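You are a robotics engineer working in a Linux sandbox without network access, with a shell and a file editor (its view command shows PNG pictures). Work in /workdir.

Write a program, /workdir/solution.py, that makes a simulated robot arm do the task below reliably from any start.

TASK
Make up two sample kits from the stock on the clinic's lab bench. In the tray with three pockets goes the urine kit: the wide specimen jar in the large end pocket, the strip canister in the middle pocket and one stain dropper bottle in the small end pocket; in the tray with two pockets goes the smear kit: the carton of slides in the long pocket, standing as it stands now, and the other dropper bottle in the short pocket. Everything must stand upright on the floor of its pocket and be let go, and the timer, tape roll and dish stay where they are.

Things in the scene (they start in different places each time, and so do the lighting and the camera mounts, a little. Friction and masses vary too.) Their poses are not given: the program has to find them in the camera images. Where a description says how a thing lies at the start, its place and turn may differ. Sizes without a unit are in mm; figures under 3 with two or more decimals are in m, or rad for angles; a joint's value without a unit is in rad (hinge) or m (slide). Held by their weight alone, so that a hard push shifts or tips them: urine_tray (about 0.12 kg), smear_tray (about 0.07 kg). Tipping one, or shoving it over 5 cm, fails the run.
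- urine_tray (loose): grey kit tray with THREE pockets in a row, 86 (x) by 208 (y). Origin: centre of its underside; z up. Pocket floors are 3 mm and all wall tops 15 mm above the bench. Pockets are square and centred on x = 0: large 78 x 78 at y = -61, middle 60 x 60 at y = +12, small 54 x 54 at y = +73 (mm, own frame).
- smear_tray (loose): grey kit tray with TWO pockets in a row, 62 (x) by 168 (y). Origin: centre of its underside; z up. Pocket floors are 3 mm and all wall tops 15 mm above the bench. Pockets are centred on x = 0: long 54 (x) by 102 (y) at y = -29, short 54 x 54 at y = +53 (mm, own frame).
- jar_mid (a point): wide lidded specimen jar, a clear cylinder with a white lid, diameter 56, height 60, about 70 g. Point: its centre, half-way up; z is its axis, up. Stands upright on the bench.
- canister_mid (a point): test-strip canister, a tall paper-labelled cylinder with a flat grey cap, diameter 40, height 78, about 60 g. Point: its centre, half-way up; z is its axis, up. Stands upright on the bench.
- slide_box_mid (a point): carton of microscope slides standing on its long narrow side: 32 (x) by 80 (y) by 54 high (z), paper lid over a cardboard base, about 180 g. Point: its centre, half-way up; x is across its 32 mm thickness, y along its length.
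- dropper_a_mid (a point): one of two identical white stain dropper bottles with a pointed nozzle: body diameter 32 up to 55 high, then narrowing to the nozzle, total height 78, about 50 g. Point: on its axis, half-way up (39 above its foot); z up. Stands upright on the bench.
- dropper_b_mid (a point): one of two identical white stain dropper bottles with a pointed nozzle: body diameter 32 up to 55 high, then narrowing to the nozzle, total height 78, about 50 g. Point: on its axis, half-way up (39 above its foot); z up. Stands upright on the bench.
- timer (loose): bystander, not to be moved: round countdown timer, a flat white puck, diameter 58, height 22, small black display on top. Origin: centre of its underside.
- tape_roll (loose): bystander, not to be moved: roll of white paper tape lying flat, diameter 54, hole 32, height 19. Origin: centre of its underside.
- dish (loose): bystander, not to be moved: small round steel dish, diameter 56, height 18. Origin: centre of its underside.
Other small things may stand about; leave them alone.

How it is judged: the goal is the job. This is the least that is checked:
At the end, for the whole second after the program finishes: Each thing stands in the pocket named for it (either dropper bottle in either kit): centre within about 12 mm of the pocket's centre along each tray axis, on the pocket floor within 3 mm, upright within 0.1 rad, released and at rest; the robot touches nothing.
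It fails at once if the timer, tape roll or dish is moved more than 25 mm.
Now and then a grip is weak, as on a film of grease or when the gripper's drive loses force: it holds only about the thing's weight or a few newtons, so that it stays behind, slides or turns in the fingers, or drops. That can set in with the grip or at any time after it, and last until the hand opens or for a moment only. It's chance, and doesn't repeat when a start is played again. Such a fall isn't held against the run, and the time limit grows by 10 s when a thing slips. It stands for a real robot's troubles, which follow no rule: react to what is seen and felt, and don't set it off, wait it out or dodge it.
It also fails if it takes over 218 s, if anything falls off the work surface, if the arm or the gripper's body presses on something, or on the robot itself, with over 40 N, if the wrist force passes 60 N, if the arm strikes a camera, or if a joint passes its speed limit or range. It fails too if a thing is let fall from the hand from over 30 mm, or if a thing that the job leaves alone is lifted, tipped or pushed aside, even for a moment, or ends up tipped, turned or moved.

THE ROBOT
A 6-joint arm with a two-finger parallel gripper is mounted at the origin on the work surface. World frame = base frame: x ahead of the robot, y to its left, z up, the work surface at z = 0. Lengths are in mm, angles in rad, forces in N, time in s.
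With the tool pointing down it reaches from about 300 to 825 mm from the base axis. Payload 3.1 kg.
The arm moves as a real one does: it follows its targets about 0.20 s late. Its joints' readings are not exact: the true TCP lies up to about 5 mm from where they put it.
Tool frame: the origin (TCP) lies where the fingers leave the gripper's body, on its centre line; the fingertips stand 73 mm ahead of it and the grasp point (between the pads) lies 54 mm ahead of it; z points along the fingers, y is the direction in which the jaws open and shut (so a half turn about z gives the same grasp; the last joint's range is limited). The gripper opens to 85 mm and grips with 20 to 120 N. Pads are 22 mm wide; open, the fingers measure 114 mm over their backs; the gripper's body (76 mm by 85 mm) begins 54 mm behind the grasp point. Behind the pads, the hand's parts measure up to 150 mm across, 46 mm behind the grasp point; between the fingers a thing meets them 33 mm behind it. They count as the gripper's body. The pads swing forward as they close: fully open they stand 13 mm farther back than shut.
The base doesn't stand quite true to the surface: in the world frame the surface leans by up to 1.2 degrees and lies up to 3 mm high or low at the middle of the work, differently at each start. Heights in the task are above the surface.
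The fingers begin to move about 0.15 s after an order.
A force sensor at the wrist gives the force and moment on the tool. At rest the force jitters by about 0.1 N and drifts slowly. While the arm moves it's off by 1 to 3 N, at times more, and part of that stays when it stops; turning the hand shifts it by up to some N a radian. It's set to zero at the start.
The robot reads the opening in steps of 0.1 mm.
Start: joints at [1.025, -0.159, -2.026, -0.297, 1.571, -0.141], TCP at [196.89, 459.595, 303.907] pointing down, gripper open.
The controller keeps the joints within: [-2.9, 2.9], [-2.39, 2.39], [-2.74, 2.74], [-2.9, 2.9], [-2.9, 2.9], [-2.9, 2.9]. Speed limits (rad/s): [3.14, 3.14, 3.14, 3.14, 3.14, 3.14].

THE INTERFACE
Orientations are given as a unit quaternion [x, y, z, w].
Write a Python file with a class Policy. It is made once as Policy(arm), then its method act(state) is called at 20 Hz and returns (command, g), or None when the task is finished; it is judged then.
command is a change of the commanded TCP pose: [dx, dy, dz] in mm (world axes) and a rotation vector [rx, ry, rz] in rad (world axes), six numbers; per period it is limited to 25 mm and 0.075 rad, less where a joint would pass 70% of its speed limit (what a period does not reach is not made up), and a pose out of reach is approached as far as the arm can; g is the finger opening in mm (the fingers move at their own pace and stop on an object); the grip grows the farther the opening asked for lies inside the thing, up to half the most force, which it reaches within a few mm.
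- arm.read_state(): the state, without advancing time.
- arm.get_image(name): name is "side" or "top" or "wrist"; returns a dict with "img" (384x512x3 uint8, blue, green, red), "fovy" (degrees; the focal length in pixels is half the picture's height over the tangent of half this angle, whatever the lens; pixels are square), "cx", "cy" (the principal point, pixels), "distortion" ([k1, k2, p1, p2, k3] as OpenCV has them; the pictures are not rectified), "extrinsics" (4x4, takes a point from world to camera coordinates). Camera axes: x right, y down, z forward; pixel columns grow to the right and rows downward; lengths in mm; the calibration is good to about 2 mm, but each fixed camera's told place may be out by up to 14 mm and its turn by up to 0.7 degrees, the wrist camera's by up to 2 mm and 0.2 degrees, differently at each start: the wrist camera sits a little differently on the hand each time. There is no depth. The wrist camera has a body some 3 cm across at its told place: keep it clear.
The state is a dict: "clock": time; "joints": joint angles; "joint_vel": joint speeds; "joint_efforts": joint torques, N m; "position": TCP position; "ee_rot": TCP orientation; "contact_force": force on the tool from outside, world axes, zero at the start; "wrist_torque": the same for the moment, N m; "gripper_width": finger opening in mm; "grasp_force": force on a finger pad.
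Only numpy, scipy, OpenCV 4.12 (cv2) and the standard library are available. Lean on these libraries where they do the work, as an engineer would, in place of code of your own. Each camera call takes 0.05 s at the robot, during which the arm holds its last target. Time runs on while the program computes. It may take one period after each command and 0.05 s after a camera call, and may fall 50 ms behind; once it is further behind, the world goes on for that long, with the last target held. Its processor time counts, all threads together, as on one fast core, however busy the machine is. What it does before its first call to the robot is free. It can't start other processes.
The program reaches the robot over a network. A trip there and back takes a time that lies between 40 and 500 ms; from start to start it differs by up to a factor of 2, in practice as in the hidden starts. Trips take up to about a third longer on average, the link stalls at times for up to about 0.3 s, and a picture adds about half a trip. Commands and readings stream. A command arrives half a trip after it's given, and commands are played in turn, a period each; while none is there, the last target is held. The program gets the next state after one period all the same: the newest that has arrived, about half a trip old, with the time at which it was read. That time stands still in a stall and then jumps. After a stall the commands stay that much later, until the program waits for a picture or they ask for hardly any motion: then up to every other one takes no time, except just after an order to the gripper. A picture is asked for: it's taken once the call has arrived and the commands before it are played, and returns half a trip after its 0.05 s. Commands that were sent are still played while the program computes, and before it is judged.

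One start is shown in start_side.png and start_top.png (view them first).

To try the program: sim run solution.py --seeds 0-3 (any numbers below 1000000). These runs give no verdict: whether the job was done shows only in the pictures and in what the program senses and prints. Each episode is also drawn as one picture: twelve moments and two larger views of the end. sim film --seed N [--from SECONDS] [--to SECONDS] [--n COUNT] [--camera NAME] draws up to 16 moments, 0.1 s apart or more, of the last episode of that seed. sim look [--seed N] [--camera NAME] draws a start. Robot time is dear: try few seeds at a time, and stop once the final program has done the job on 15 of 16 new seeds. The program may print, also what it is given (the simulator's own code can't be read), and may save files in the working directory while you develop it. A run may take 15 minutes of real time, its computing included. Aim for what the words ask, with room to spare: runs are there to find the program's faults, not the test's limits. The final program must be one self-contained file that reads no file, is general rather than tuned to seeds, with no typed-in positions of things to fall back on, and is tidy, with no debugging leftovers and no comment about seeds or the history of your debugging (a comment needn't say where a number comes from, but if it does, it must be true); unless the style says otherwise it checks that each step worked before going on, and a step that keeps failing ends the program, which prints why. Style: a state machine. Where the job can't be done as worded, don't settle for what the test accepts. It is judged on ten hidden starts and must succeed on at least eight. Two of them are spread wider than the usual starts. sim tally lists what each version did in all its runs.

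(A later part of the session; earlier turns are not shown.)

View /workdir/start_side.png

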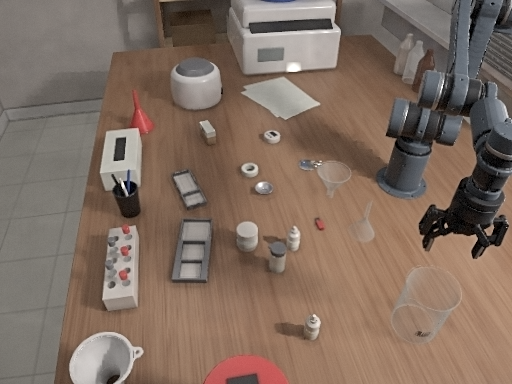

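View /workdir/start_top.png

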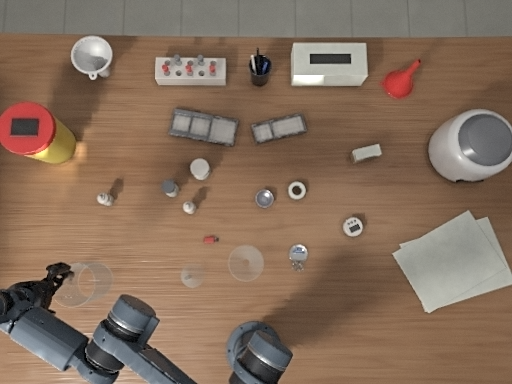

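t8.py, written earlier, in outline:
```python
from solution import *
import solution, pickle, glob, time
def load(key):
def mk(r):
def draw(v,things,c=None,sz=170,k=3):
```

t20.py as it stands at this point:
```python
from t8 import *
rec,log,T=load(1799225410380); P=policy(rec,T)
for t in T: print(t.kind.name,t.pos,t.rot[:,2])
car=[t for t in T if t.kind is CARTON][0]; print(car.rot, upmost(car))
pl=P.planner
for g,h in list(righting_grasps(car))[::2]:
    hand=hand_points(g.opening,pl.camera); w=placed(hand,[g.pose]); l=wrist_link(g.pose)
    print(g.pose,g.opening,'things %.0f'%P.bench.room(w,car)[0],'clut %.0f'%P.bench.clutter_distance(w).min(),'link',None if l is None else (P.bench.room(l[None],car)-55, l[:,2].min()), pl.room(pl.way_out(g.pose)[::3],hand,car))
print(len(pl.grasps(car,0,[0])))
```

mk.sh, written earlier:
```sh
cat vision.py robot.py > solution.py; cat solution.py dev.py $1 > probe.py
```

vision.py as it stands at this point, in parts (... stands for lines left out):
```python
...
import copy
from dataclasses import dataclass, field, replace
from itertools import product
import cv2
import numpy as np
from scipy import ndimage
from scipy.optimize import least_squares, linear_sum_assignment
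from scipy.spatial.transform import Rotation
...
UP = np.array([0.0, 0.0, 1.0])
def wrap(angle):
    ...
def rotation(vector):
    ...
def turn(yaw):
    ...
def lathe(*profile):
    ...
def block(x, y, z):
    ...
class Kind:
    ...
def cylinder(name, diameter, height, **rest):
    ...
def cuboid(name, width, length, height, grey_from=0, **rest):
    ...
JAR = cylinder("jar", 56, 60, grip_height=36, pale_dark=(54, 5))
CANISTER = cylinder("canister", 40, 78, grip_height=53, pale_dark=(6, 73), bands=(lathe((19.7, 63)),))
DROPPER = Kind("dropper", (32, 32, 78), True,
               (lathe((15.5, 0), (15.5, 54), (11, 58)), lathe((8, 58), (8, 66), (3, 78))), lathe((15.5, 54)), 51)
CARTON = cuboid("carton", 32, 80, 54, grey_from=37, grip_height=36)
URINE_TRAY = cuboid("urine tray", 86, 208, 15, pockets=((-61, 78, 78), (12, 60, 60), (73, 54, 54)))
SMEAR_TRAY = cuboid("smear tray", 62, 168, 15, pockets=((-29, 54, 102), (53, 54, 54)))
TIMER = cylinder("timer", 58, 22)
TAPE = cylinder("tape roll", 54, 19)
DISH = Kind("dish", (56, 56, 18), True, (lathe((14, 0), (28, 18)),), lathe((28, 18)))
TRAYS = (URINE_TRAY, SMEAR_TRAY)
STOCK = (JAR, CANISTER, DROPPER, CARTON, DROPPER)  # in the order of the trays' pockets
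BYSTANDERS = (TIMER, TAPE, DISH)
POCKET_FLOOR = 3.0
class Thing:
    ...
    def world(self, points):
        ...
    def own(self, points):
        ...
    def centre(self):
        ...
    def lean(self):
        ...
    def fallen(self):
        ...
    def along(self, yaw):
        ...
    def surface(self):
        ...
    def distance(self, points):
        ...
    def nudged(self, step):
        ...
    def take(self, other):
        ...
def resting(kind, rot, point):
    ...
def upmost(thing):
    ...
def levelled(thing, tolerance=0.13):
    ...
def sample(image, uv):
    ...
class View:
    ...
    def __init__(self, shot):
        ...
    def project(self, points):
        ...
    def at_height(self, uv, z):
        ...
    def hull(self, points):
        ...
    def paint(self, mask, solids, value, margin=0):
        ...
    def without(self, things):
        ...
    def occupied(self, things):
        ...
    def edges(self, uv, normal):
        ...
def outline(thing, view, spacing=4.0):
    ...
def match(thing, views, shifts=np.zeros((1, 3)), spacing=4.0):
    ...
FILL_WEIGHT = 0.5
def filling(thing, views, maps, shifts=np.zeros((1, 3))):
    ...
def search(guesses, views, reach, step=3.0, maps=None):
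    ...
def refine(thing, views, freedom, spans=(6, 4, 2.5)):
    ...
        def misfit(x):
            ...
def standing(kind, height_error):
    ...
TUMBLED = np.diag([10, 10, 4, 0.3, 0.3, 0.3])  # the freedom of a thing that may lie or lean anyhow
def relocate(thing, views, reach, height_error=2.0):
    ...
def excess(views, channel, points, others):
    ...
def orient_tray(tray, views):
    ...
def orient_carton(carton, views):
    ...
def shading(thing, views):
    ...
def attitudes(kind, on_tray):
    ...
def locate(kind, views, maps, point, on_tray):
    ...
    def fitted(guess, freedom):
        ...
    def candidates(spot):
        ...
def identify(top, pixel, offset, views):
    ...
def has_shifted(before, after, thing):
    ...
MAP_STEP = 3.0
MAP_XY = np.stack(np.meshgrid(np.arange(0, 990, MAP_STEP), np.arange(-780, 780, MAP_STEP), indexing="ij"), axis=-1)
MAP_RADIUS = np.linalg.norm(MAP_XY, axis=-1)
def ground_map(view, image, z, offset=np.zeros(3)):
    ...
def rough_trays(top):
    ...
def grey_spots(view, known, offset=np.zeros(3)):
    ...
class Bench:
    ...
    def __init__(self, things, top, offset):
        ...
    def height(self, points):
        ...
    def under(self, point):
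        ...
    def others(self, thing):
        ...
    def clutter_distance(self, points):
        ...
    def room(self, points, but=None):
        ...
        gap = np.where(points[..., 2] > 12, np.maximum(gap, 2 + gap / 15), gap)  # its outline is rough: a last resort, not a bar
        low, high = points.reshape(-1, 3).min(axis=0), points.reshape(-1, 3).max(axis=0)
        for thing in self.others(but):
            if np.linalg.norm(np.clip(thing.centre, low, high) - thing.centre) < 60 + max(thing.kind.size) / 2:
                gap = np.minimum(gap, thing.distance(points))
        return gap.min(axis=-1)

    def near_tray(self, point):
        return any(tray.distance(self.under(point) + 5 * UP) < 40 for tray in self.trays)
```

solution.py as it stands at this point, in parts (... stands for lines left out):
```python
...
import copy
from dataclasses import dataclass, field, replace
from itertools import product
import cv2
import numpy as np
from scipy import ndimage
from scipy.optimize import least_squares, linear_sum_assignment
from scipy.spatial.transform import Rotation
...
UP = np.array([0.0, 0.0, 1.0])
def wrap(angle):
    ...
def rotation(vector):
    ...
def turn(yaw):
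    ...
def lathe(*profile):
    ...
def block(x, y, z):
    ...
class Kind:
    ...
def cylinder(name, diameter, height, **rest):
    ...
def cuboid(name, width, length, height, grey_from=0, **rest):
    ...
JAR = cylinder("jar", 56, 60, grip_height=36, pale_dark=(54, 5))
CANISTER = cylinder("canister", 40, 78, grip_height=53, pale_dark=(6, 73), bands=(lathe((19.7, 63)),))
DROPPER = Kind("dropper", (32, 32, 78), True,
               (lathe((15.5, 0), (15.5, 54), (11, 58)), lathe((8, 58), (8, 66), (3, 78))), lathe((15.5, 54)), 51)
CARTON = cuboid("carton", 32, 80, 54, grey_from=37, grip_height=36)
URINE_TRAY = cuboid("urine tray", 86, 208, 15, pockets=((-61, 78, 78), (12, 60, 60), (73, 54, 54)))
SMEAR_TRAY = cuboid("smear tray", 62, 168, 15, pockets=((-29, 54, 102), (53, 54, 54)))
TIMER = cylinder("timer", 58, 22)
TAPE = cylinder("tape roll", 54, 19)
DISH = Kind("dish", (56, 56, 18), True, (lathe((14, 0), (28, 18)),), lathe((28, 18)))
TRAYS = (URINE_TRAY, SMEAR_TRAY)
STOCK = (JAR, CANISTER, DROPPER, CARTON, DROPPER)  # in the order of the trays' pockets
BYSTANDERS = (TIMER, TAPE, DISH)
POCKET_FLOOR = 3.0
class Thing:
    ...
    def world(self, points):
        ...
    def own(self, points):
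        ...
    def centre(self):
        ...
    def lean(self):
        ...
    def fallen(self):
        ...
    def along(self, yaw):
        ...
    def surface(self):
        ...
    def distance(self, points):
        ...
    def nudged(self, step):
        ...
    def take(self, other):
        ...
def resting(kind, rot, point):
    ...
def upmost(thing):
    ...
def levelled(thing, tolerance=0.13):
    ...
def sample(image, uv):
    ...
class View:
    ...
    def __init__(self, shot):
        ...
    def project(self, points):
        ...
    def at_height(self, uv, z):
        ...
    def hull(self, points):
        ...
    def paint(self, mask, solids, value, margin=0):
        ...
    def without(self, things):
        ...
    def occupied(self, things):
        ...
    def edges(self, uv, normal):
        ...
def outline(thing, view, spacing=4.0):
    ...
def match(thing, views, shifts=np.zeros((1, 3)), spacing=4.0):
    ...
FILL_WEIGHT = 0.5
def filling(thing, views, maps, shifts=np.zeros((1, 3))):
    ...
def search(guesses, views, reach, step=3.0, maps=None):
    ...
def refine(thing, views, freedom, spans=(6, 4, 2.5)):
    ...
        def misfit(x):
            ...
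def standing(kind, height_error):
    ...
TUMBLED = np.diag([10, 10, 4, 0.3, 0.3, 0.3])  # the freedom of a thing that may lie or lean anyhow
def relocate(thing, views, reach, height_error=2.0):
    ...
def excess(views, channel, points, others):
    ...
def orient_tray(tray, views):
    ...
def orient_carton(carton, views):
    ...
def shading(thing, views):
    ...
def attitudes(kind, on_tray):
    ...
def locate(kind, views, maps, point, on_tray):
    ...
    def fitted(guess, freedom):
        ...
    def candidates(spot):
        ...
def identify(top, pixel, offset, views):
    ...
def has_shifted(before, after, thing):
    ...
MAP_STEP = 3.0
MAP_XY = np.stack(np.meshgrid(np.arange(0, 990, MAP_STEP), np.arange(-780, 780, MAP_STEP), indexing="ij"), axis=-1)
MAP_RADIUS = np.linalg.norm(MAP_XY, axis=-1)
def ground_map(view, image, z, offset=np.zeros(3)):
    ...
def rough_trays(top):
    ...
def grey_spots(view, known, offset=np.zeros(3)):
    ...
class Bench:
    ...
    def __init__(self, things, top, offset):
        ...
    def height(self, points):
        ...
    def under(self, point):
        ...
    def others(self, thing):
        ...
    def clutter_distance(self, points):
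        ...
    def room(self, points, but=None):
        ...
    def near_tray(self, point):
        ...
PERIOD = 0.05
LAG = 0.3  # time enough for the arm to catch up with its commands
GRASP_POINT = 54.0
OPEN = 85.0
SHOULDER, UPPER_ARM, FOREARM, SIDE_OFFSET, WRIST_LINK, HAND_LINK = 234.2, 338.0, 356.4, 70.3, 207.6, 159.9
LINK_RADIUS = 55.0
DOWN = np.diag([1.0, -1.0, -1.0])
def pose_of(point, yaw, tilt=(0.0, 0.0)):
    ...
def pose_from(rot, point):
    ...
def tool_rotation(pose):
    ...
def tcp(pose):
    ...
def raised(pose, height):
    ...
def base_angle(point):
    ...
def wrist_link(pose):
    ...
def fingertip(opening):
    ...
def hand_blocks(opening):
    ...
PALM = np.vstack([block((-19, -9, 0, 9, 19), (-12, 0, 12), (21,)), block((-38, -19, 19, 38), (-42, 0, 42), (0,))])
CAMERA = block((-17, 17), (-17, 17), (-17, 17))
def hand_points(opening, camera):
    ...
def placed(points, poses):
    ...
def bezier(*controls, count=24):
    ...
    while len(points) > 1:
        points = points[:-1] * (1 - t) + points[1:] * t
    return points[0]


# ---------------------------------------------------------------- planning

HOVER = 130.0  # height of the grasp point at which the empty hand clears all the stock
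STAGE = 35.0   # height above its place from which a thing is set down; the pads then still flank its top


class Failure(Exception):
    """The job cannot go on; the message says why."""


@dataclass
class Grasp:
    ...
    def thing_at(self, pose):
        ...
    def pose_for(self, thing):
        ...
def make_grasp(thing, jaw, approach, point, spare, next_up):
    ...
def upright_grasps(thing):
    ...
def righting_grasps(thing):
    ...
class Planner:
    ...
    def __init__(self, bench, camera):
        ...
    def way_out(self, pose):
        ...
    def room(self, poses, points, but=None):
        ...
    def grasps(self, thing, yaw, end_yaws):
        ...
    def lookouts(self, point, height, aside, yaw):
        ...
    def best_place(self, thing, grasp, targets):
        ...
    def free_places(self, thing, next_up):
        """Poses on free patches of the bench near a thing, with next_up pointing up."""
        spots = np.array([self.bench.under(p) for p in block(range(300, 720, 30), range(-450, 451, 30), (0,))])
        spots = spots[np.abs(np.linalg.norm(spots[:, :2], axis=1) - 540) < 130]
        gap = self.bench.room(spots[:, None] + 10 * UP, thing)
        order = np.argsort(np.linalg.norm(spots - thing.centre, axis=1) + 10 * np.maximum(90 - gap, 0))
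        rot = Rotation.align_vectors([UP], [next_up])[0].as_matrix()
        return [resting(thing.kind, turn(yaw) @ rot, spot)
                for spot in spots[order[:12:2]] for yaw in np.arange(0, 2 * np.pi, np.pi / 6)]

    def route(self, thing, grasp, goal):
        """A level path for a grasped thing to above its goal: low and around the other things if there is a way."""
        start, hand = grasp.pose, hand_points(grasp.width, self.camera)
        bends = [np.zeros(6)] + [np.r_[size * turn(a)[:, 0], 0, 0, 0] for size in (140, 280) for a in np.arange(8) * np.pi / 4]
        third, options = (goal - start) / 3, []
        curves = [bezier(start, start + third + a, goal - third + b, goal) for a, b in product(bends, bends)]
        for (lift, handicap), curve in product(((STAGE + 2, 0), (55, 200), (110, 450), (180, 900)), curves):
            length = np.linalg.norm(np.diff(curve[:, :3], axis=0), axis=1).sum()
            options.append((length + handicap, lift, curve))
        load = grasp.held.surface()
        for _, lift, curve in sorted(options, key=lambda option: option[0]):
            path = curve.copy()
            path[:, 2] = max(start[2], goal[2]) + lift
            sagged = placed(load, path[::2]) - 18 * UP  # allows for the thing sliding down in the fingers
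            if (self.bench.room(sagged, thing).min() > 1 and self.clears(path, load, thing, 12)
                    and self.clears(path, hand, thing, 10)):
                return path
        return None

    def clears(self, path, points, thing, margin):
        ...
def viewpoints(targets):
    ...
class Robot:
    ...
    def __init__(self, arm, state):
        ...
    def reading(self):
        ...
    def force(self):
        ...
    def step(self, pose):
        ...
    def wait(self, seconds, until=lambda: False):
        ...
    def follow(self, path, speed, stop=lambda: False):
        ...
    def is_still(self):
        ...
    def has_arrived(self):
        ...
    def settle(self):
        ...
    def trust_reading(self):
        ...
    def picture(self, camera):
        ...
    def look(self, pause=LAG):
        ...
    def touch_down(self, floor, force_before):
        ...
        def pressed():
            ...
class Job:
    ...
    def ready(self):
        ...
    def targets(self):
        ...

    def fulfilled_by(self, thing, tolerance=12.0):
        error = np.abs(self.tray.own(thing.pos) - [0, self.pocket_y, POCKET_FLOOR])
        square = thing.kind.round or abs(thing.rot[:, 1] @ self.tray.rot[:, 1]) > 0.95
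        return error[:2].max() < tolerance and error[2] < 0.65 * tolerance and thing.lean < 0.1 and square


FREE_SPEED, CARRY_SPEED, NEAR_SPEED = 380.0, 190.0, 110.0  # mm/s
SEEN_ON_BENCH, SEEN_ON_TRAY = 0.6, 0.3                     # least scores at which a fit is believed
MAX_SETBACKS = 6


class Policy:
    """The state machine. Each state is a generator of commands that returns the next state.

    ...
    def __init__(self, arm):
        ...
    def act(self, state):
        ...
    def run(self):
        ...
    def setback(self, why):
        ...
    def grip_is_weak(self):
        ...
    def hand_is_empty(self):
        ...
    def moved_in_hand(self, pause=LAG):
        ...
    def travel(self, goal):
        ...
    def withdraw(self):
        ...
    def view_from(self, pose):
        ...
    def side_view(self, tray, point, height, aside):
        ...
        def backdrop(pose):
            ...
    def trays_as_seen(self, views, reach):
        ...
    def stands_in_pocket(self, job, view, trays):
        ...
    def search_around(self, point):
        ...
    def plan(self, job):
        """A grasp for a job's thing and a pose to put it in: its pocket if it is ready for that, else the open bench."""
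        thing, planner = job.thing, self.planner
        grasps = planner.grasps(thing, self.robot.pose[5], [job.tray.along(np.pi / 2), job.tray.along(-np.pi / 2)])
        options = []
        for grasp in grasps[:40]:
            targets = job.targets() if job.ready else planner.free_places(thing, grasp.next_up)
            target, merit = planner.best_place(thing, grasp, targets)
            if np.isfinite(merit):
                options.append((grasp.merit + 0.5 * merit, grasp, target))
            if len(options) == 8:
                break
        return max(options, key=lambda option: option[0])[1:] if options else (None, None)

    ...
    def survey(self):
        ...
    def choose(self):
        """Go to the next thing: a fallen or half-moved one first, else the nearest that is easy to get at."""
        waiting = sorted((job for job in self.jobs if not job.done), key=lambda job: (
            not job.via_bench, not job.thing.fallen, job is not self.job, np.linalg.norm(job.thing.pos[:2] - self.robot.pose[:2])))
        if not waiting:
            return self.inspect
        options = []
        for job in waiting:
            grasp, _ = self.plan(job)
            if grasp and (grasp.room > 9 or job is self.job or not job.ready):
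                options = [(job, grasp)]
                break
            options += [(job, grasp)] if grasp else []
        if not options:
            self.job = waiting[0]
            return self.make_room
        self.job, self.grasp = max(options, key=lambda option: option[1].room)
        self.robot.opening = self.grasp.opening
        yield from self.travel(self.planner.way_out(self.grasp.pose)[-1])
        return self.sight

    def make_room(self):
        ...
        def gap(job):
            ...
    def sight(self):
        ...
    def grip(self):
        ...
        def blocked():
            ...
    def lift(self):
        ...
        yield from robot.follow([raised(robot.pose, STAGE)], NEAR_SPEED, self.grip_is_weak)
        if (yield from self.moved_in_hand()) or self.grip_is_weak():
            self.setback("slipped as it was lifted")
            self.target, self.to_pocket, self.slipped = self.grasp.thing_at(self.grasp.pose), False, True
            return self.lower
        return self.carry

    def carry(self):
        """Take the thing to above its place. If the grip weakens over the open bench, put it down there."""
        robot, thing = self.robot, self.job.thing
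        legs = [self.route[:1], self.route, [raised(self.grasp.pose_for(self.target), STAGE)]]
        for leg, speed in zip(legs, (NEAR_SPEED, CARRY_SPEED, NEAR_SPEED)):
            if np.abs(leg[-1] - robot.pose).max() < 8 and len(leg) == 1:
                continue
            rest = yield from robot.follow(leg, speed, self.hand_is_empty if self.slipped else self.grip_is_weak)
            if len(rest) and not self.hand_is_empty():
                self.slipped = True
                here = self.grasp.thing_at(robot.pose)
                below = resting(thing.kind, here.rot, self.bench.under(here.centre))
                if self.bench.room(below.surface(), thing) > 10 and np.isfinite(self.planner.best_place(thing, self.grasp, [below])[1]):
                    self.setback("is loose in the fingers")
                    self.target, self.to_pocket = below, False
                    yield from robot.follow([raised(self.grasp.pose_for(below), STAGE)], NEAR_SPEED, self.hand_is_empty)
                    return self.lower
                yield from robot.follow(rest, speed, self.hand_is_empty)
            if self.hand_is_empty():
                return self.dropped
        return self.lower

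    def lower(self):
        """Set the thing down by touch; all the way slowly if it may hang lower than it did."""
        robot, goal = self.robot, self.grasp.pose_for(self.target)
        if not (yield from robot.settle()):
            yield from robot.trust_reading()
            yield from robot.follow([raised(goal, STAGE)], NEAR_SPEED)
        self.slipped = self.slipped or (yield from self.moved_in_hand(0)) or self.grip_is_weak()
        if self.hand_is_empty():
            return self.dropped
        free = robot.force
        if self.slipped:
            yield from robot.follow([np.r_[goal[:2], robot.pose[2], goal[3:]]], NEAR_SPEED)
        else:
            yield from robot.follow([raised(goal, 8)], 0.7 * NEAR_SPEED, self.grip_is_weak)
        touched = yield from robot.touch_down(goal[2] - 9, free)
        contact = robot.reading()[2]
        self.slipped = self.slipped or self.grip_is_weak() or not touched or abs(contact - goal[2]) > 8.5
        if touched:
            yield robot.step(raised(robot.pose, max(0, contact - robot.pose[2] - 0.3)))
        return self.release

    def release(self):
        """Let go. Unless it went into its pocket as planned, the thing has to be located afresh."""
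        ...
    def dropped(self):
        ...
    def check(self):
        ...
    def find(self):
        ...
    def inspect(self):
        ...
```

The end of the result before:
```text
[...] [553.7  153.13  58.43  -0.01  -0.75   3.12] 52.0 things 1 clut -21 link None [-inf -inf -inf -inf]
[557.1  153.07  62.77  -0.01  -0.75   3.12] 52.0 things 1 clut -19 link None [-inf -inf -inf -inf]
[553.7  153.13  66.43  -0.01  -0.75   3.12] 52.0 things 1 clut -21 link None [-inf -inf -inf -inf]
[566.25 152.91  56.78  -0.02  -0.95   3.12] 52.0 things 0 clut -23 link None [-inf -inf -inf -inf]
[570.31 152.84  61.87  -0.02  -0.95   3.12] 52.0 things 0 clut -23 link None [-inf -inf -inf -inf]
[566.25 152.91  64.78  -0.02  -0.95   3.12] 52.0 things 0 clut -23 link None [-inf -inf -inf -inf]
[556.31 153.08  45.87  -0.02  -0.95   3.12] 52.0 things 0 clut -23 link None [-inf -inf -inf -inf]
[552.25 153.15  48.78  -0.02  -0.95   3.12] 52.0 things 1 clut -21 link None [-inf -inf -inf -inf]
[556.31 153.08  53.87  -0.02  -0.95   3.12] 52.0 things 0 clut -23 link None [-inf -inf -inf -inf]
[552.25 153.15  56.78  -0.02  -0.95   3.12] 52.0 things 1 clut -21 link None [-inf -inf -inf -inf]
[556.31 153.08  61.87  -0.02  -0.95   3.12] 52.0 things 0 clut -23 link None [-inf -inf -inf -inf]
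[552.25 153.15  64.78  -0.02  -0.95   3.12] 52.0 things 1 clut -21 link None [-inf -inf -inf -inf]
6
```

```bash
cd /workdir && cat > t20.py <<'E'
from t8 import *
rec,log,T=load(1799225410380); P=policy(rec,T)
S=[Thing(t.kind,np.array(p,float),t.rot if t.kind.pockets else np.eye(3)) for t,p in zip(T,[[616,-222,0],[681,168,4],[452,154,1],[610,356,4],[469,-86,0],[488,88,1],[528,-133,0]])]+T[7:]
S[5].kind=JAR
top=View(rec[0]); rough=rough_trays(top); off=np.mean([a.pos-b.pos for a,b in zip(S,rough)],axis=0)
S[5]=identify(top,top.project(S[5].pos-off+45*UP),off,[mk(r) for r in rec[2:11]])[CARTON]
P.bench.clutter=Bench(S,top,off).clutter
print([t.pos for t in rough], T[0].pos,T[1].pos)
cv2.imwrite('m.png',cv2.resize(np.dstack([(P.bench.clutter[0][0]<0)*255,(P.bench.clutter[1][0]<0)*255,ground_map(top,top.grey,0,off)*255]).astype(np.uint8)[::-1,::-1],None,fx=2,fy=2))
car=T[5]; pl=P.planner
for g,h in list(righting_grasps(car))[:60:4]:
    hand=hand_points(g.opening,pl.camera); w=placed(hand,[g.pose]); l=wrist_link(g.pose)
    print(g.pose,g.opening,'things %.0f'%P.bench.room(w,car)[0],'clut %.0f'%P.bench.clutter_distance(w).min(),'link',None if l is None else (P.bench.room(l[None],car)-55), pl.room(pl.way_out(g.pose)[::3],hand,car))
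G=pl.grasps(car,0,[0]); print(len(G))
for g in G[:40:3]: print(g.pose,g.room,pl.best_place(car,g,pl.free_places(car,g.next_up))[1])
E
python3 t20.py | cut -c1-220
```

View /workdir/m.png

```text
[array([ 636.19, -221.2 ,   -0.  ]), array([706.8 , 172.89,  -0.  ])] [ 622.17 -272.48   -0.2 ] [692.13 175.92   4.15]
[571.42 152.82  60.71  -0.01  -0.35  -0.02] 52.0 things 41 clut 169 link [3.25] [ 3.25  6.07 28.86 54.88]
[571.42 152.82  68.71  -0.01  -0.35  -0.02] 52.0 things 46 clut 169 link [3.25] [ 3.25 12.28 32.98 56.62]
[557.42 153.06  60.71  -0.01  -0.35  -0.02] 52.0 things 44 clut 154 link [-6.63] [-6.63  6.17 29.01 55.09]
[557.42 153.06  68.71  -0.01  -0.35  -0.02] 52.0 things 50 clut 162 link [-5.44] [-5.44 12.38 33.14 56.84]
[572.06 152.81  63.49  -0.01  -0.55  -0.02] 52.0 things 43 clut 148 link [-6.53] [-6.53 -9.11 -9.9   3.12]
[555.44 153.1   51.76  -0.01  -0.55  -0.02] 52.0 things 42 clut 133 link [-9.9] [ -9.9  -12.57 -16.     0.75]
[555.44 153.1   59.76  -0.01  -0.55  -0.02] 52.0 things 47 clut 134 link [-9.9] [ -9.9  -12.05 -16.     2.57]
[555.44 153.1   67.76  -0.01  -0.55  -0.02] 52.0 things 52 clut 142 link [-9.9] [ -9.9  -12.05 -15.88   4.39]
[567.69 152.88  66.43  -0.01  -0.75  -0.02] 52.0 things 47 clut 127 link [-6.91] [ -6.91 -12.36 -14.75 -18.88]
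[557.1  153.07  54.77  -0.01  -0.75  -0.02] 52.0 things 46 clut 118 link [-12.36] [-12.36 -16.82 -23.11 -26.7 ]
[557.1  153.07  62.77  -0.01  -0.75  -0.02] 52.0 things 50 clut 118 link [-12.36] [-12.36 -16.82 -23.11 -25.  ]
[566.25 152.91  56.78  -0.02  -0.95  -0.02] 52.0 things 45 clut 115 link [-27.67] [-61.14 -43.27 -23.11 -27.34]
[566.25 152.91  64.78  -0.02  -0.95  -0.02] 52.0 things 49 clut 115 link [-19.67] [-53.14 -36.61 -23.11 -27.34]
[552.25 153.15  48.78  -0.02  -0.95  -0.02] 52.0 things 51 clut 100 link [-28.] [-69.03 -49.76 -34.88 -33.79]
[552.25 153.15  56.78  -0.02  -0.95  -0.02] 52.0 things 53 clut 100 link [-27.58] [-61.03 -43.11 -33.37 -33.16]
6
[571.42 152.82  60.71  -0.01  -0.35  -0.02] 3.2494635168427948 -inf
[571.42 152.82  60.71  -0.01  -0.35  -0.02] 3.2494635168427948 -inf
```

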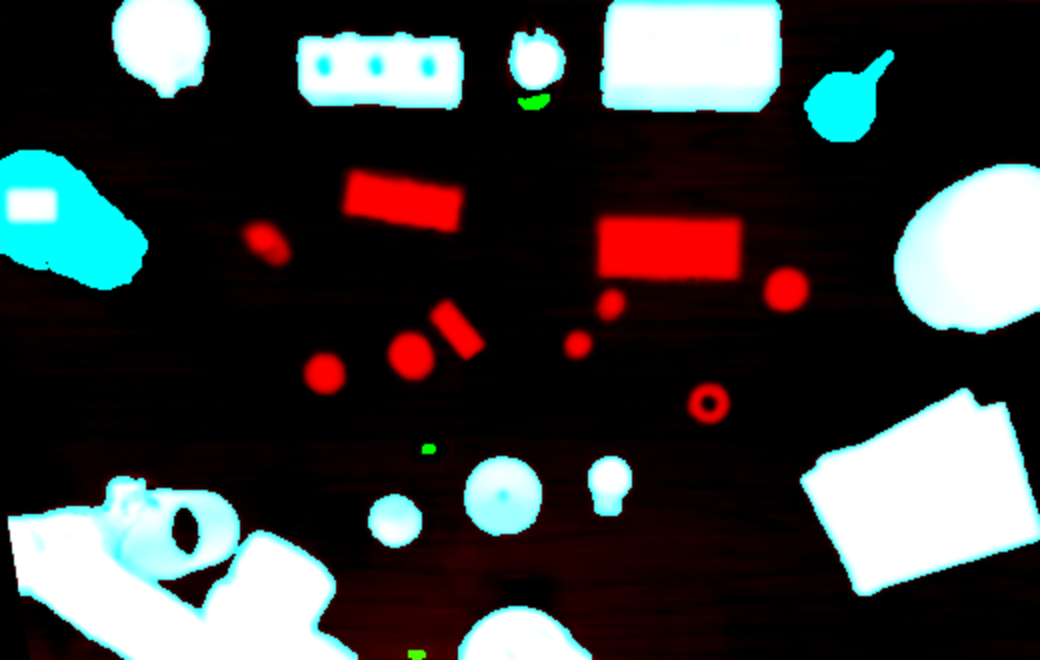

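```bash
cd /workdir && cp robot.py robot_v14.py && cp vision.py vision_v14.py && python3 - <<'E'
F={f:open(f).read() for f in('robot.py','vision.py')}
def sub(a,b):
    fs=[f for f in F if a in F[f]]; assert len(fs)==1 and F[fs[0]].count(a)==1,a
    F[fs[0]]=F[fs[0]].replace(a,b)
sub('''    def near_tray(self, point):
        return any(tray.distance(self.under(point) + 5 * UP) < 40 for tray in self.trays)
''','''    def near_tray(self, points, reach=40):
        """Whether each point is above a tray or within some reach of that."""
        low = np.insert(points[..., :2], 2, self.height(points) + 5, axis=-1)
        return np.min([tray.distance(low) for tray in self.trays], axis=0) < reach

    def crosses_tray(self, kind, path):
        """Whether a carried thing is over a tray, or about to be, at each pose of a path."""
        return self.near_tray(path, max(kind.size[:2]) / 2 + 15)
''')
sub('''        return [resting(thing.kind, turn(yaw) @ rot, spot)
                for spot in spots[order[:12:2]] for yaw in np.arange(0, 2 * np.pi, np.pi / 6)]
''','''        places = [resting(thing.kind, turn(yaw) @ rot, spot)
                  for spot in spots[order[:12:2]] for yaw in np.arange(0, 2 * np.pi, np.pi / 6)]
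        if not places[0].fallen:
            return places
        # It will need a second quarter turn: prefer the places that leave room for a typical grasp for that.
        second = min(righting_grasps(places[0]), key=lambda option: option[1])[0]
        poses = np.array([second.pose_for(place) for place in places])
        poses[:, 5] = [base_angle(pose) + wrap(2 * (pose[5] - base_angle(pose))) / 2 for pose in poses]
        room = self.room(poses, hand_points(second.opening, self.camera), thing)
        return [place for place, gap in zip(places, room) if gap > 10] or places
''')
sub('''        """A level path for a grasped thing to above its goal: low and around the other things if there is a way."""''',
    '''        """A level path for a grasped thing to above its goal: if it can be, low, around things and little over trays."""''')
sub('''        for (lift, handicap), curve in product(((STAGE + 2, 0), (55, 200), (110, 450), (180, 900)), curves):
            length = np.linalg.norm(np.diff(curve[:, :3], axis=0), axis=1).sum()
            options.append((length + handicap, lift, curve))
''','''        for curve in curves:
            weights = np.where(self.bench.crosses_tray(thing.kind, curve[1:]), 3, 1)
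            cost = np.linalg.norm(np.diff(curve[:, :3], axis=0), axis=1) @ weights
            options += [(cost + extra, lift, curve) for lift, extra in ((STAGE + 2, 0), (55, 250), (110, 600), (180, 1100))]
''')
sub('''        options = []
        for grasp in grasps[:40]:
            targets = job.targets() if job.ready else planner.free_places(thing, grasp.next_up)
            target, merit = planner.best_place(thing, grasp, targets)
''','''        targets = {up: job.targets() if job.ready else planner.free_places(thing, up)
                   for up in {tuple(grasp.next_up) for grasp in grasps}}
        options = []
        for grasp in grasps[:40]:
            target, merit = planner.best_place(thing, grasp, targets[tuple(grasp.next_up)])
''')
s=F['robot.py']; a=s.index('    def carry(self):'); b=s.index('    def lower(self):')
F['robot.py']=s[:a]+'''    def carry(self):
        """Take the thing to above its place. Hanging low it would drag a tray along: look first, and cross slowly."""
        robot, route = self.robot, self.route
        if route[0, 2] > robot.pose[2] + 8:
            yield from robot.follow(route[:1], NEAR_SPEED, self.grip_is_weak)
        crossing = self.bench.crosses_tray(self.job.thing.kind, route)
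        cuts = np.flatnonzero(np.diff(crossing)) + 1
        for start, end in zip([0, *cuts], [*cuts, len(route)]):
            if start and crossing[start] and (yield from self.moved_in_hand()):
                self.route = route[start:]
                return self.rescue
            speed = TRAY_SPEED if crossing[start] else CARRY_SPEED
            rest = yield from robot.follow(route[start:end], speed, self.grip_is_weak)
            if len(rest):
                self.route = np.vstack([rest, route[end:]])
                return self.rescue
        stage = raised(self.grasp.pose_for(self.target), STAGE)
        if robot.pose[2] > stage[2] + 8:
            yield from robot.follow([stage], NEAR_SPEED, self.hand_is_empty)
        return self.lower

    def rescue(self):
        """The thing is loose: put it down if the bench below is free, else take it on, higher if it has slid down."""
        robot, thing, bench, grasp = self.robot, self.job.thing, self.bench, self.grasp
        if self.hand_is_empty():
            return self.dropped
        self.setback("is loose in the fingers")
        self.slipped, extra = True, 0
        here = grasp.thing_at(robot.pose)
        below = resting(thing.kind, here.rot, bench.under(here.centre))
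        if bench.room(below.surface(), thing) > 10 and np.isfinite(self.planner.best_place(thing, grasp, [below])[1]):
            self.target, self.to_pocket = below, False
        else:
            extra = 25 if (yield from self.moved_in_hand()) else 0
            for leg in ([robot.pose], self.route):
                yield from robot.follow(raised(np.array(leg), extra), TRAY_SPEED, self.hand_is_empty)
        yield from robot.follow([raised(grasp.pose_for(self.target), STAGE + extra)], NEAR_SPEED, self.hand_is_empty)
        return self.dropped if self.hand_is_empty() else self.lower

'''+s[b:]
sub('''FREE_SPEED, CARRY_SPEED, NEAR_SPEED = 380.0, 190.0, 110.0  # mm/s
SEEN_ON_BENCH, SEEN_ON_TRAY = 0.6, 0.3                     # least''','''FREE_SPEED, CARRY_SPEED, NEAR_SPEED, TRAY_SPEED = 380.0, 190.0, 110.0, 80.0  # mm/s
SEEN_ON_BENCH, SEEN_ON_TRAY = 0.6, 0.3  # least''')
for f in F: open(f,'w').write(F[f])
E
sh mk.sh inj.py; cat >> t20.py <<'E'
print('-----')
c=resting(CARTON,turn(-0.31)@rotation([0,-np.pi/2,0]),np.array([601.7,131,2.4])); car.take(c); T[4].pos=T[1].world([0,53,3])
P.robot.pose=pose_of([600,130,200],1.2)
job=Job(car,T[1],-29)
for k in range(3):
    t0=time.time(); g,tg=P.plan(job); print('plan',round(time.time()-t0,2),g.pose,g.room,tg.centre,tg.rot[:,2]); t0=time.time()
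    r=pl.route(car,g,g.pose_for(tg)); print('route',round(time.time()-t0,2),r[0],P.bench.crosses_tray(CARTON,r)*1, P.bench.near_tray(tg.centre))
    car.take(tg)
E
python3 t20.py | sed -n '/-----/,$p'
```

```text
-----
plan 0.24 [596.8  115.71  32.04   0.33  -0.11   1.26] 12.388735343807202 [540.  120.   49.3] [0.5  0.87 0.  ]
route 0.03 [596.8  115.71 102.36   0.33  -0.11   1.26] [0 0 0 0 0 0 0 0 0 0 0 0 0 0 0 0 0 0 0 0 0 0 0 0] False
plan 0.21 [542.04 123.54  69.7   -0.65   0.38   1.05] 45.81520421892748 [540.  120.   36.3] [0. 0. 1.]
route 0.03 [542.04 123.54 106.7   -0.65   0.38   1.05] [0 0 0 0 0 0 0 0 0 0 0 0 0 0 0 0 0 0 0 0 0 0 0 0] False
plan 0.01 [540.   120.    52.3    0.    -0.     1.57] 32.568008766742835 [689.39 147.05  34.15] [0. 0. 1.]
route 0.03 [540.   120.    89.3    0.     0.     1.57] [0 0 0 0 0 0 0 0 0 0 0 0 0 0 0 0 0 0 0 1 1 1 1 1] True
```

```bash
cd /workdir && cat > inj4.py <<'E'

# test harness only: let three things go for a moment, a set distance before the end of the carry
_P2=Policy
class Policy(_P2):
    todo=None; n=0
    def inject(s,r):
        if s.todo is None: s.todo=[50,130,35]; s.hit=set()
        if _cur[0]=='carry' and s.job not in s.hit and s.todo and s.to_pocket:
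            if np.linalg.norm(s.robot.pose[:2]-s.route[-1,:2])<s.todo[0]:
                s.hit.add(s.job); s.n=4; print('  INJECT',s.job.thing.kind.name,s.todo.pop(0),s.robot.pose)
        if s.n>0:
            s.n-=1; return r[0],s.grasp.width+2
        return r
E
sh mk.sh inj4.py && sim run probe.py --seeds 32 2>&1 | tail -60
```

```text
seed 32: ran (180.15 s, 10.15 s of it while the program computed)
  peaks (forces smoothed over 0.04 s; joint_speed as a share of its limit): {'wrist_N': 39.75, 'joint_speed': 0.52}
  printed:
    survey 17.5 views 8 plane [-0.75  0.37  0.22] uri [ 511. -212.    0.] 0.89; sme [687.  84.  -0.] 1.00; jar [ 409. -119.    0.] 0.95; can [518.  29.   0.] 0.89; dro [583. 327.   0.] 0.95; car [457. 207.   0.] 0.98; dro [447.  62.   0.] 0.93; tim [ 359. -306.    0.] 1.00; tim [415. 139.   0.] 0.99; tim [ 562. -390.    0.] 0.99
      INJECT jar 50 [ 459.19 -256.23   76.26    0.      0.      1.46]
    28 s: the jar is loose in the fingers
          shift True rescue
          locate jar [ 505.73 -272.92    0.12] True -> [ 506.59 -269.95   31.6 ] [0. 0. 1.] 0.64
      41 find: sig jar [-0.8 -0.1 -2. ] 0.97 | room 21 open 78 yaw 1.3 lift 42 len 216 | touch 25.3 SLIPPED
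      INJECT canister 130 [515.98 -70.57  93.26   0.     0.     1.83]
          shift True carry
    51 s: the canister is loose in the fingers
          locate canister [515.96 -71.05   0.19] True -> [528.88 -86.36  37.39] [0. 0. 1.] 1.19
      60 find: sig can [ 0.6 -0.7 -2.4] 0.94 | room 29 open 62 yaw 2.1 lift 42 len 229 | sync [ 3.5 -2.5  6.3] | touch 41.3 SLIPPED
    69 s: the canister was not gripped firmly
      84 check: sig can [ 0.7 -0.4 -1.7] 0.84 | sync [-3.4  2.6 -6.3] | room 24 open 62 yaw 1.6 lift 44 len 115 | sig can [ 0.4 -0.7 -0.5] 0.83 | room 23 open 62 yaw 1.6 lift 44 len 114 | touch -4.0 | che can [ 3.   1.  -0.1] 0.62/0.62
      INJECT dropper 35 [ 514.04 -107.52   91.26    0.      0.      1.48]
    94 s: the dropper is loose in the fingers
          shift True rescue
    96 s: the dropper fell from the fingers
          locate dropper [ 517.27 -142.1     0.16] True -> [535.55 -80.88  15.88] [-0.02 -1.    0.  ] 0.67
          locate dropper [ 512.47 -200.23    0.14] True -> [ 488.94 -143.41   13.58] [-0.11 -0.99 -0.  ] 0.33
          locate dropper [536.28 -57.23   0.18] False -> [534.46 -38.15  16.17] [-0.05  1.    0.  ] 1.06
          locate dropper [ 505.73 -272.92    0.12] True -> [ 554.15 -262.4    54.15] [0.26 0.27 0.93] 0.02
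          locate dropper [ 365.69 -110.34    0.28] False -> [ 291.57 -132.9    39.08] [0. 0. 1.] 0.77
      100 find: sig dro [-0.9 -0.5 -0.3] 0.98 | room 41 open 54 yaw 1.6 lift 40 len 219
          locate dropper [540.     0.     0.19] False -> [541.13  -0.12  38.44] [0. 0. 1.] 1.44
      125 find: room 13 open 52 yaw 1.6 lift 44 len 54 | touch 0.2
      141 check: sig dro [ 0.1 -0.2  0.1] 0.97 | room 41 open 54 yaw -1.6 lift 41 len 141 | touch -0.5 | che dro [ 1.  -1.1  0. ] 0.56/0.66
      159 check: sig car [-1.5 -0.8 -1.5] 0.99 | room 12 open 54 yaw -0.9 lift 41 len 288 | touch 0.5 | che car [-1.5 -0.   0. ] 0.82/1.07
      175 check: sig dro [-1.3 -1.3  0.2] 0.96 | room 41 open 54 yaw -1.6 lift 39 len 219 | touch 1.8 | che dro [0.  0.4 0. ] 0.50/0.50
      179 inspect: ins car [-1.8 -0.4  0. ] 0.81/1.08 | ins dro [-0.2  0.6  0. ] 0.51/0.51 | ins jar [-1.1  2.5  0. ] 0.55/0.57 | ins can [ 1.7 -0.4 -0. ] 0.58/0.56 | ins dro [ 3.7 -0.1  0. ] 0.55/0.60
    Both kits are made up.
    saved 1799225758687
seed 32 drawn, picture: /workdir/pics/film_26_32.png
1 run
```

```bash
cd /workdir && python3 - <<'E'
from t8 import *
rec,log,T=load(1799225758687)
last=-9
for s in log:
    f=np.array(s['contact_force'])
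    if np.linalg.norm(f)>12 and s['clock']>last+.25: last=s['clock']; print(round(s['clock'],2),s['tag'],f,np.array(s['position']))
E
```

View /workdir/pics/film_26_32.png

```text
51.4 lower [-2.99  0.25 13.38] [516.64 -72.68 148.77]
51.66 lower [-7.55  1.91 26.96] [518.45 -73.08 148.51]
51.96 lower [-7.96  2.14 28.4 ] [518.85 -73.17 148.5 ]
52.25 lower [-8.19  2.16 28.6 ] [518.87 -73.17 148.5 ]
52.51 lower [-8.21  2.06 28.55] [518.87 -73.17 148.5 ]
52.81 lower [-8.18  2.1  28.52] [518.87 -73.17 148.5 ]
53.11 lower [-8.14  2.14 28.62] [518.86 -73.17 148.5 ]
53.41 lower [-8.16  2.12 28.58] [518.86 -73.17 148.49]
53.7 lower [-8.17  2.15 28.57] [518.87 -73.17 148.5 ]
54.01 lower [-8.2   2.07 28.55] [518.87 -73.17 148.5 ]
54.3 lower [-8.18  2.16 28.53] [518.87 -73.17 148.5 ]
54.56 lower [-12.81   2.3   37.52] [519.9  -73.21 148.44]
54.85 release [-12.81   2.09  37.07] [520.4  -73.31 148.44]
55.15 release [-6.77  0.28 28.9 ] [519.93 -73.27 148.45]
66.83 grip [-4.82  1.95 13.18] [529.76 -86.37 103.92]
80.83 lower [-3.94  1.82 13.62] [ 513.59 -200.88  106.25]
81.12 release [-5.48  2.44 20.34] [ 514.42 -200.98  106.25]
119.15 release [-3.7   4.17 10.9 ] [542.02  60.77  52.13]
119.42 release [-4.38  4.27 14.79] [542.54  60.77  52.02]
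132.45 carry [ 0.37 12.9  -0.96] [540.89  -1.28 144.85]
138.04 lower [-3.97  5.32 12.46] [ 519.19 -140.01  107.75]
138.34 release [-6.64  5.33 20.98] [ 520.23 -139.88  107.68]
146.08 grip [-9.46  1.41 12.99] [456.25 205.62  96.1 ]
155.57 release [-4.33  3.36 11.18] [690.74  54.8  100.5 ]
155.83 release [-6.15  3.36 16.99] [691.56  54.84 100.51]
171.92 release [-3.59  2.5  11.39] [684.42 137.07 109.74]
172.18 release [-4.66  2.4  14.13] [684.86 137.22 109.72]
```

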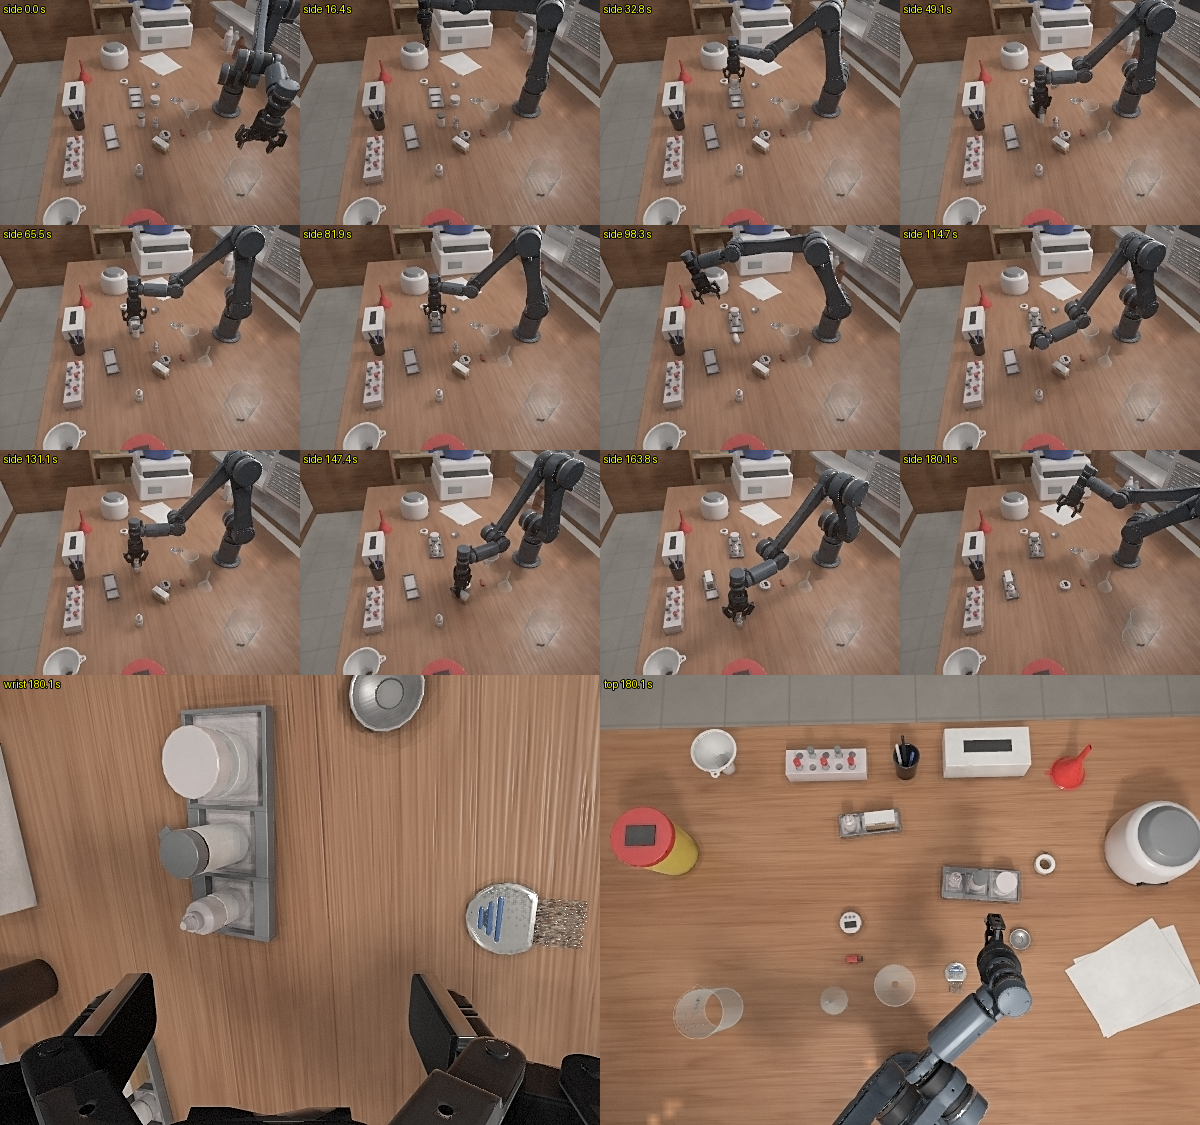

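```bash
cd /workdir && python3 - <<'E'
F={f:open(f).read() for f in('robot.py','vision.py')}
def sub(a,b):
    fs=[f for f in F if a in F[f]]; assert len(fs)==1 and F[fs[0]].count(a)==1,a
    F[fs[0]]=F[fs[0]].replace(a,b)
sub('''        stage = raised(self.grasp.pose_for(self.target), STAGE)
        if robot.pose[2] > stage[2] + 8:
            yield from robot.follow([stage], NEAR_SPEED, self.hand_is_empty)
        return self.lower
''','''        return self.lower
''')
sub('''        self.slipped, extra = True, 0
''','''        self.slipped = True
''')
sub('''            self.target, self.to_pocket = below, False
        else:
            extra = 25 if (yield from self.moved_in_hand()) else 0
            for leg in ([robot.pose], self.route):
                yield from robot.follow(raised(np.array(leg), extra), TRAY_SPEED, self.hand_is_empty)
        yield from robot.follow([raised(grasp.pose_for(self.target), STAGE + extra)], NEAR_SPEED, self.hand_is_empty)
''','''            self.target, self.to_pocket = below, False
            return self.lower
        extra = SLIDE_ROOM if (yield from self.moved_in_hand()) else 0
        for leg in ([robot.pose], self.route):
            yield from robot.follow(raised(np.array(leg), extra), TRAY_SPEED, self.hand_is_empty)
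''')
sub('''        if not (yield from robot.settle()):
            yield from robot.trust_reading()
            yield from robot.follow([raised(goal, STAGE)], NEAR_SPEED)
''','''        stage = raised(goal, min(robot.pose[2] - goal[2], STAGE + SLIDE_ROOM))
        if stage[2] < robot.pose[2] - 1:
            yield from robot.follow([stage], NEAR_SPEED, self.hand_is_empty)
        if not (yield from robot.settle()):
            yield from robot.trust_reading()
            yield from robot.follow([stage], NEAR_SPEED)
''')
sub('''HOVER = 130.0  # height of the grasp point at which the empty hand clears all the stock
STAGE = 35.0   # height above its place from which a thing is set down; the pads then still flank its top
''','''HOVER = 130.0      # height of the grasp point at which the empty hand clears all the stock
STAGE = 35.0       # height above its place from which a thing is set down; the pads then still flank its top
SLIDE_ROOM = 25.0  # further height at which a thing that has slid down in the fingers clears a tray's walls
''')
for f in F: open(f,'w').write(F[f])
from t8 import *
rec,log,T=load(1799225758687)
for s in log:
    if 131.9<s['clock']<133: print(round(s['clock'],2),s['tag'],np.array(s['contact_force']),np.array(s['position']),np.array(s['joint_vel']))
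E
sh mk.sh; grep -n "def lower" -A24 solution.py
```

```text
131.95 carry [ 0.02  3.89 -0.64] [541.05  -0.44 139.34] [ 0.01 -0.    0.    0.    0.    0.  ]
131.98 carry [ 0.03  3.67 -0.59] [541.06  -0.35 139.38] [ 0. -0.  0.  0. -0. -0.]
132.03 carry [-0.03  3.74 -0.64] [541.09  -0.28 139.42] [ 0. -0.  0. -0.  0.  0.]
132.1 carry [ 0.07  3.64 -0.59] [541.12  -0.23 139.47] [ 0. -0.  0.  0. -0.  0.]
132.14 carry [ 0.05  3.69 -0.57] [541.12  -0.21 139.48] [ 0. -0.  0. -0.  0.  0.]
132.18 carry [ 0.01  3.61 -0.72] [541.13  -0.2  139.53] [ 0. -0.  0.  0.  0.  0.]
132.25 carry [ 0.02  3.7  -0.78] [541.05  -0.2  139.83] [-0.   -0.03  0.01  0.05  0.    0.  ]
132.28 carry [ 0.17  3.83 -0.86] [540.99  -0.19 140.11] [ 0.   -0.04  0.01  0.06  0.    0.  ]
132.32 carry [ 0.05  2.99 -1.06] [540.89  -0.18 141.22] [-0.   -0.07  0.01  0.07  0.   -0.03]
132.38 carry [ 0.2   3.57 -0.55] [540.85  -0.35 143.02] [-0.01 -0.07 -0.    0.05 -0.   -0.07]
132.45 carry [ 0.37 12.9  -0.96] [540.89  -1.28 144.85] [-0.18 -0.06  0.01  0.03  0.12 -0.11]
132.48 carry [ 0.14  6.02 -0.75] [541.02  -5.6  145.93] [-0.27 -0.06  0.    0.01 -0.02 -0.13]
132.55 carry [ 0.52  3.89 -0.72] [540.95 -15.75 147.76] [-0.27 -0.06 -0.02 -0.01 -0.   -0.16]
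132.59 carry [1.01 3.59 0.04] [540.28 -22.16 148.32] [-0.31 -0.05 -0.05 -0.    0.02 -0.18]
132.65 carry [ 0.2   3.24 -0.89] [538.3  -32.17 147.76] [-0.33 -0.04 -0.07  0.   -0.02 -0.19]
132.7 carry [ 0.07  3.26 -1.67] [536.43 -40.84 147.12] [-0.32 -0.03 -0.06  0.   -0.02 -0.19]
132.75 carry [ 0.08  4.   -0.38] [534.66 -49.18 146.61] [-0.31 -0.03 -0.05  0.   -0.01 -0.17]
132.8 carry [ 0.35  3.97 -1.  ] [533.02 -57.15 146.2 ] [-0.3  -0.02 -0.04 -0.   -0.01 -0.15]
1287:    def lower(self):
1288-        """Set the thing down by touch; all the way slowly if it may hang lower than it did."""
1289-        robot, goal = self.robot, self.grasp.pose_for(self.target)
1290-        stage = raised(goal, min(robot.pose[2] - goal[2], STAGE + SLIDE_ROOM))
1291-        if stage[2] < robot.pose[2] - 1:
1292-            yield from robot.follow([stage], NEAR_SPEED, self.hand_is_empty)
1293-        if not (yield from robot.settle()):
1294-            yield from robot.trust_reading()
1295-            yield from robot.follow([stage], NEAR_SPEED)
1296-        self.slipped = self.slipped or (yield from self.moved_in_hand(0)) or self.grip_is_weak()
1297-        if self.hand_is_empty():
1298-            return self.dropped
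1299-        free = robot.force
1300-        if self.slipped:
1301-            yield from robot.follow([np.r_[goal[:2], robot.pose[2], goal[3:]]], NEAR_SPEED)
1302-        else:
1303-            yield from robot.follow([raised(goal, 8)], 0.7 * NEAR_SPEED, self.grip_is_weak)
1304-        touched = yield from robot.touch_down(goal[2] - 9, free)
1305-        contact = robot.reading()[2]
1306-        self.slipped = self.slipped or self.grip_is_weak() or not touched or abs(contact - goal[2]) > 8.5
1307-        if touched:
1308-            yield robot.step(raised(robot.pose, max(0, contact - robot.pose[2] - 0.3)))
1309-        return self.release
1310-
1311-    def release(self):
```

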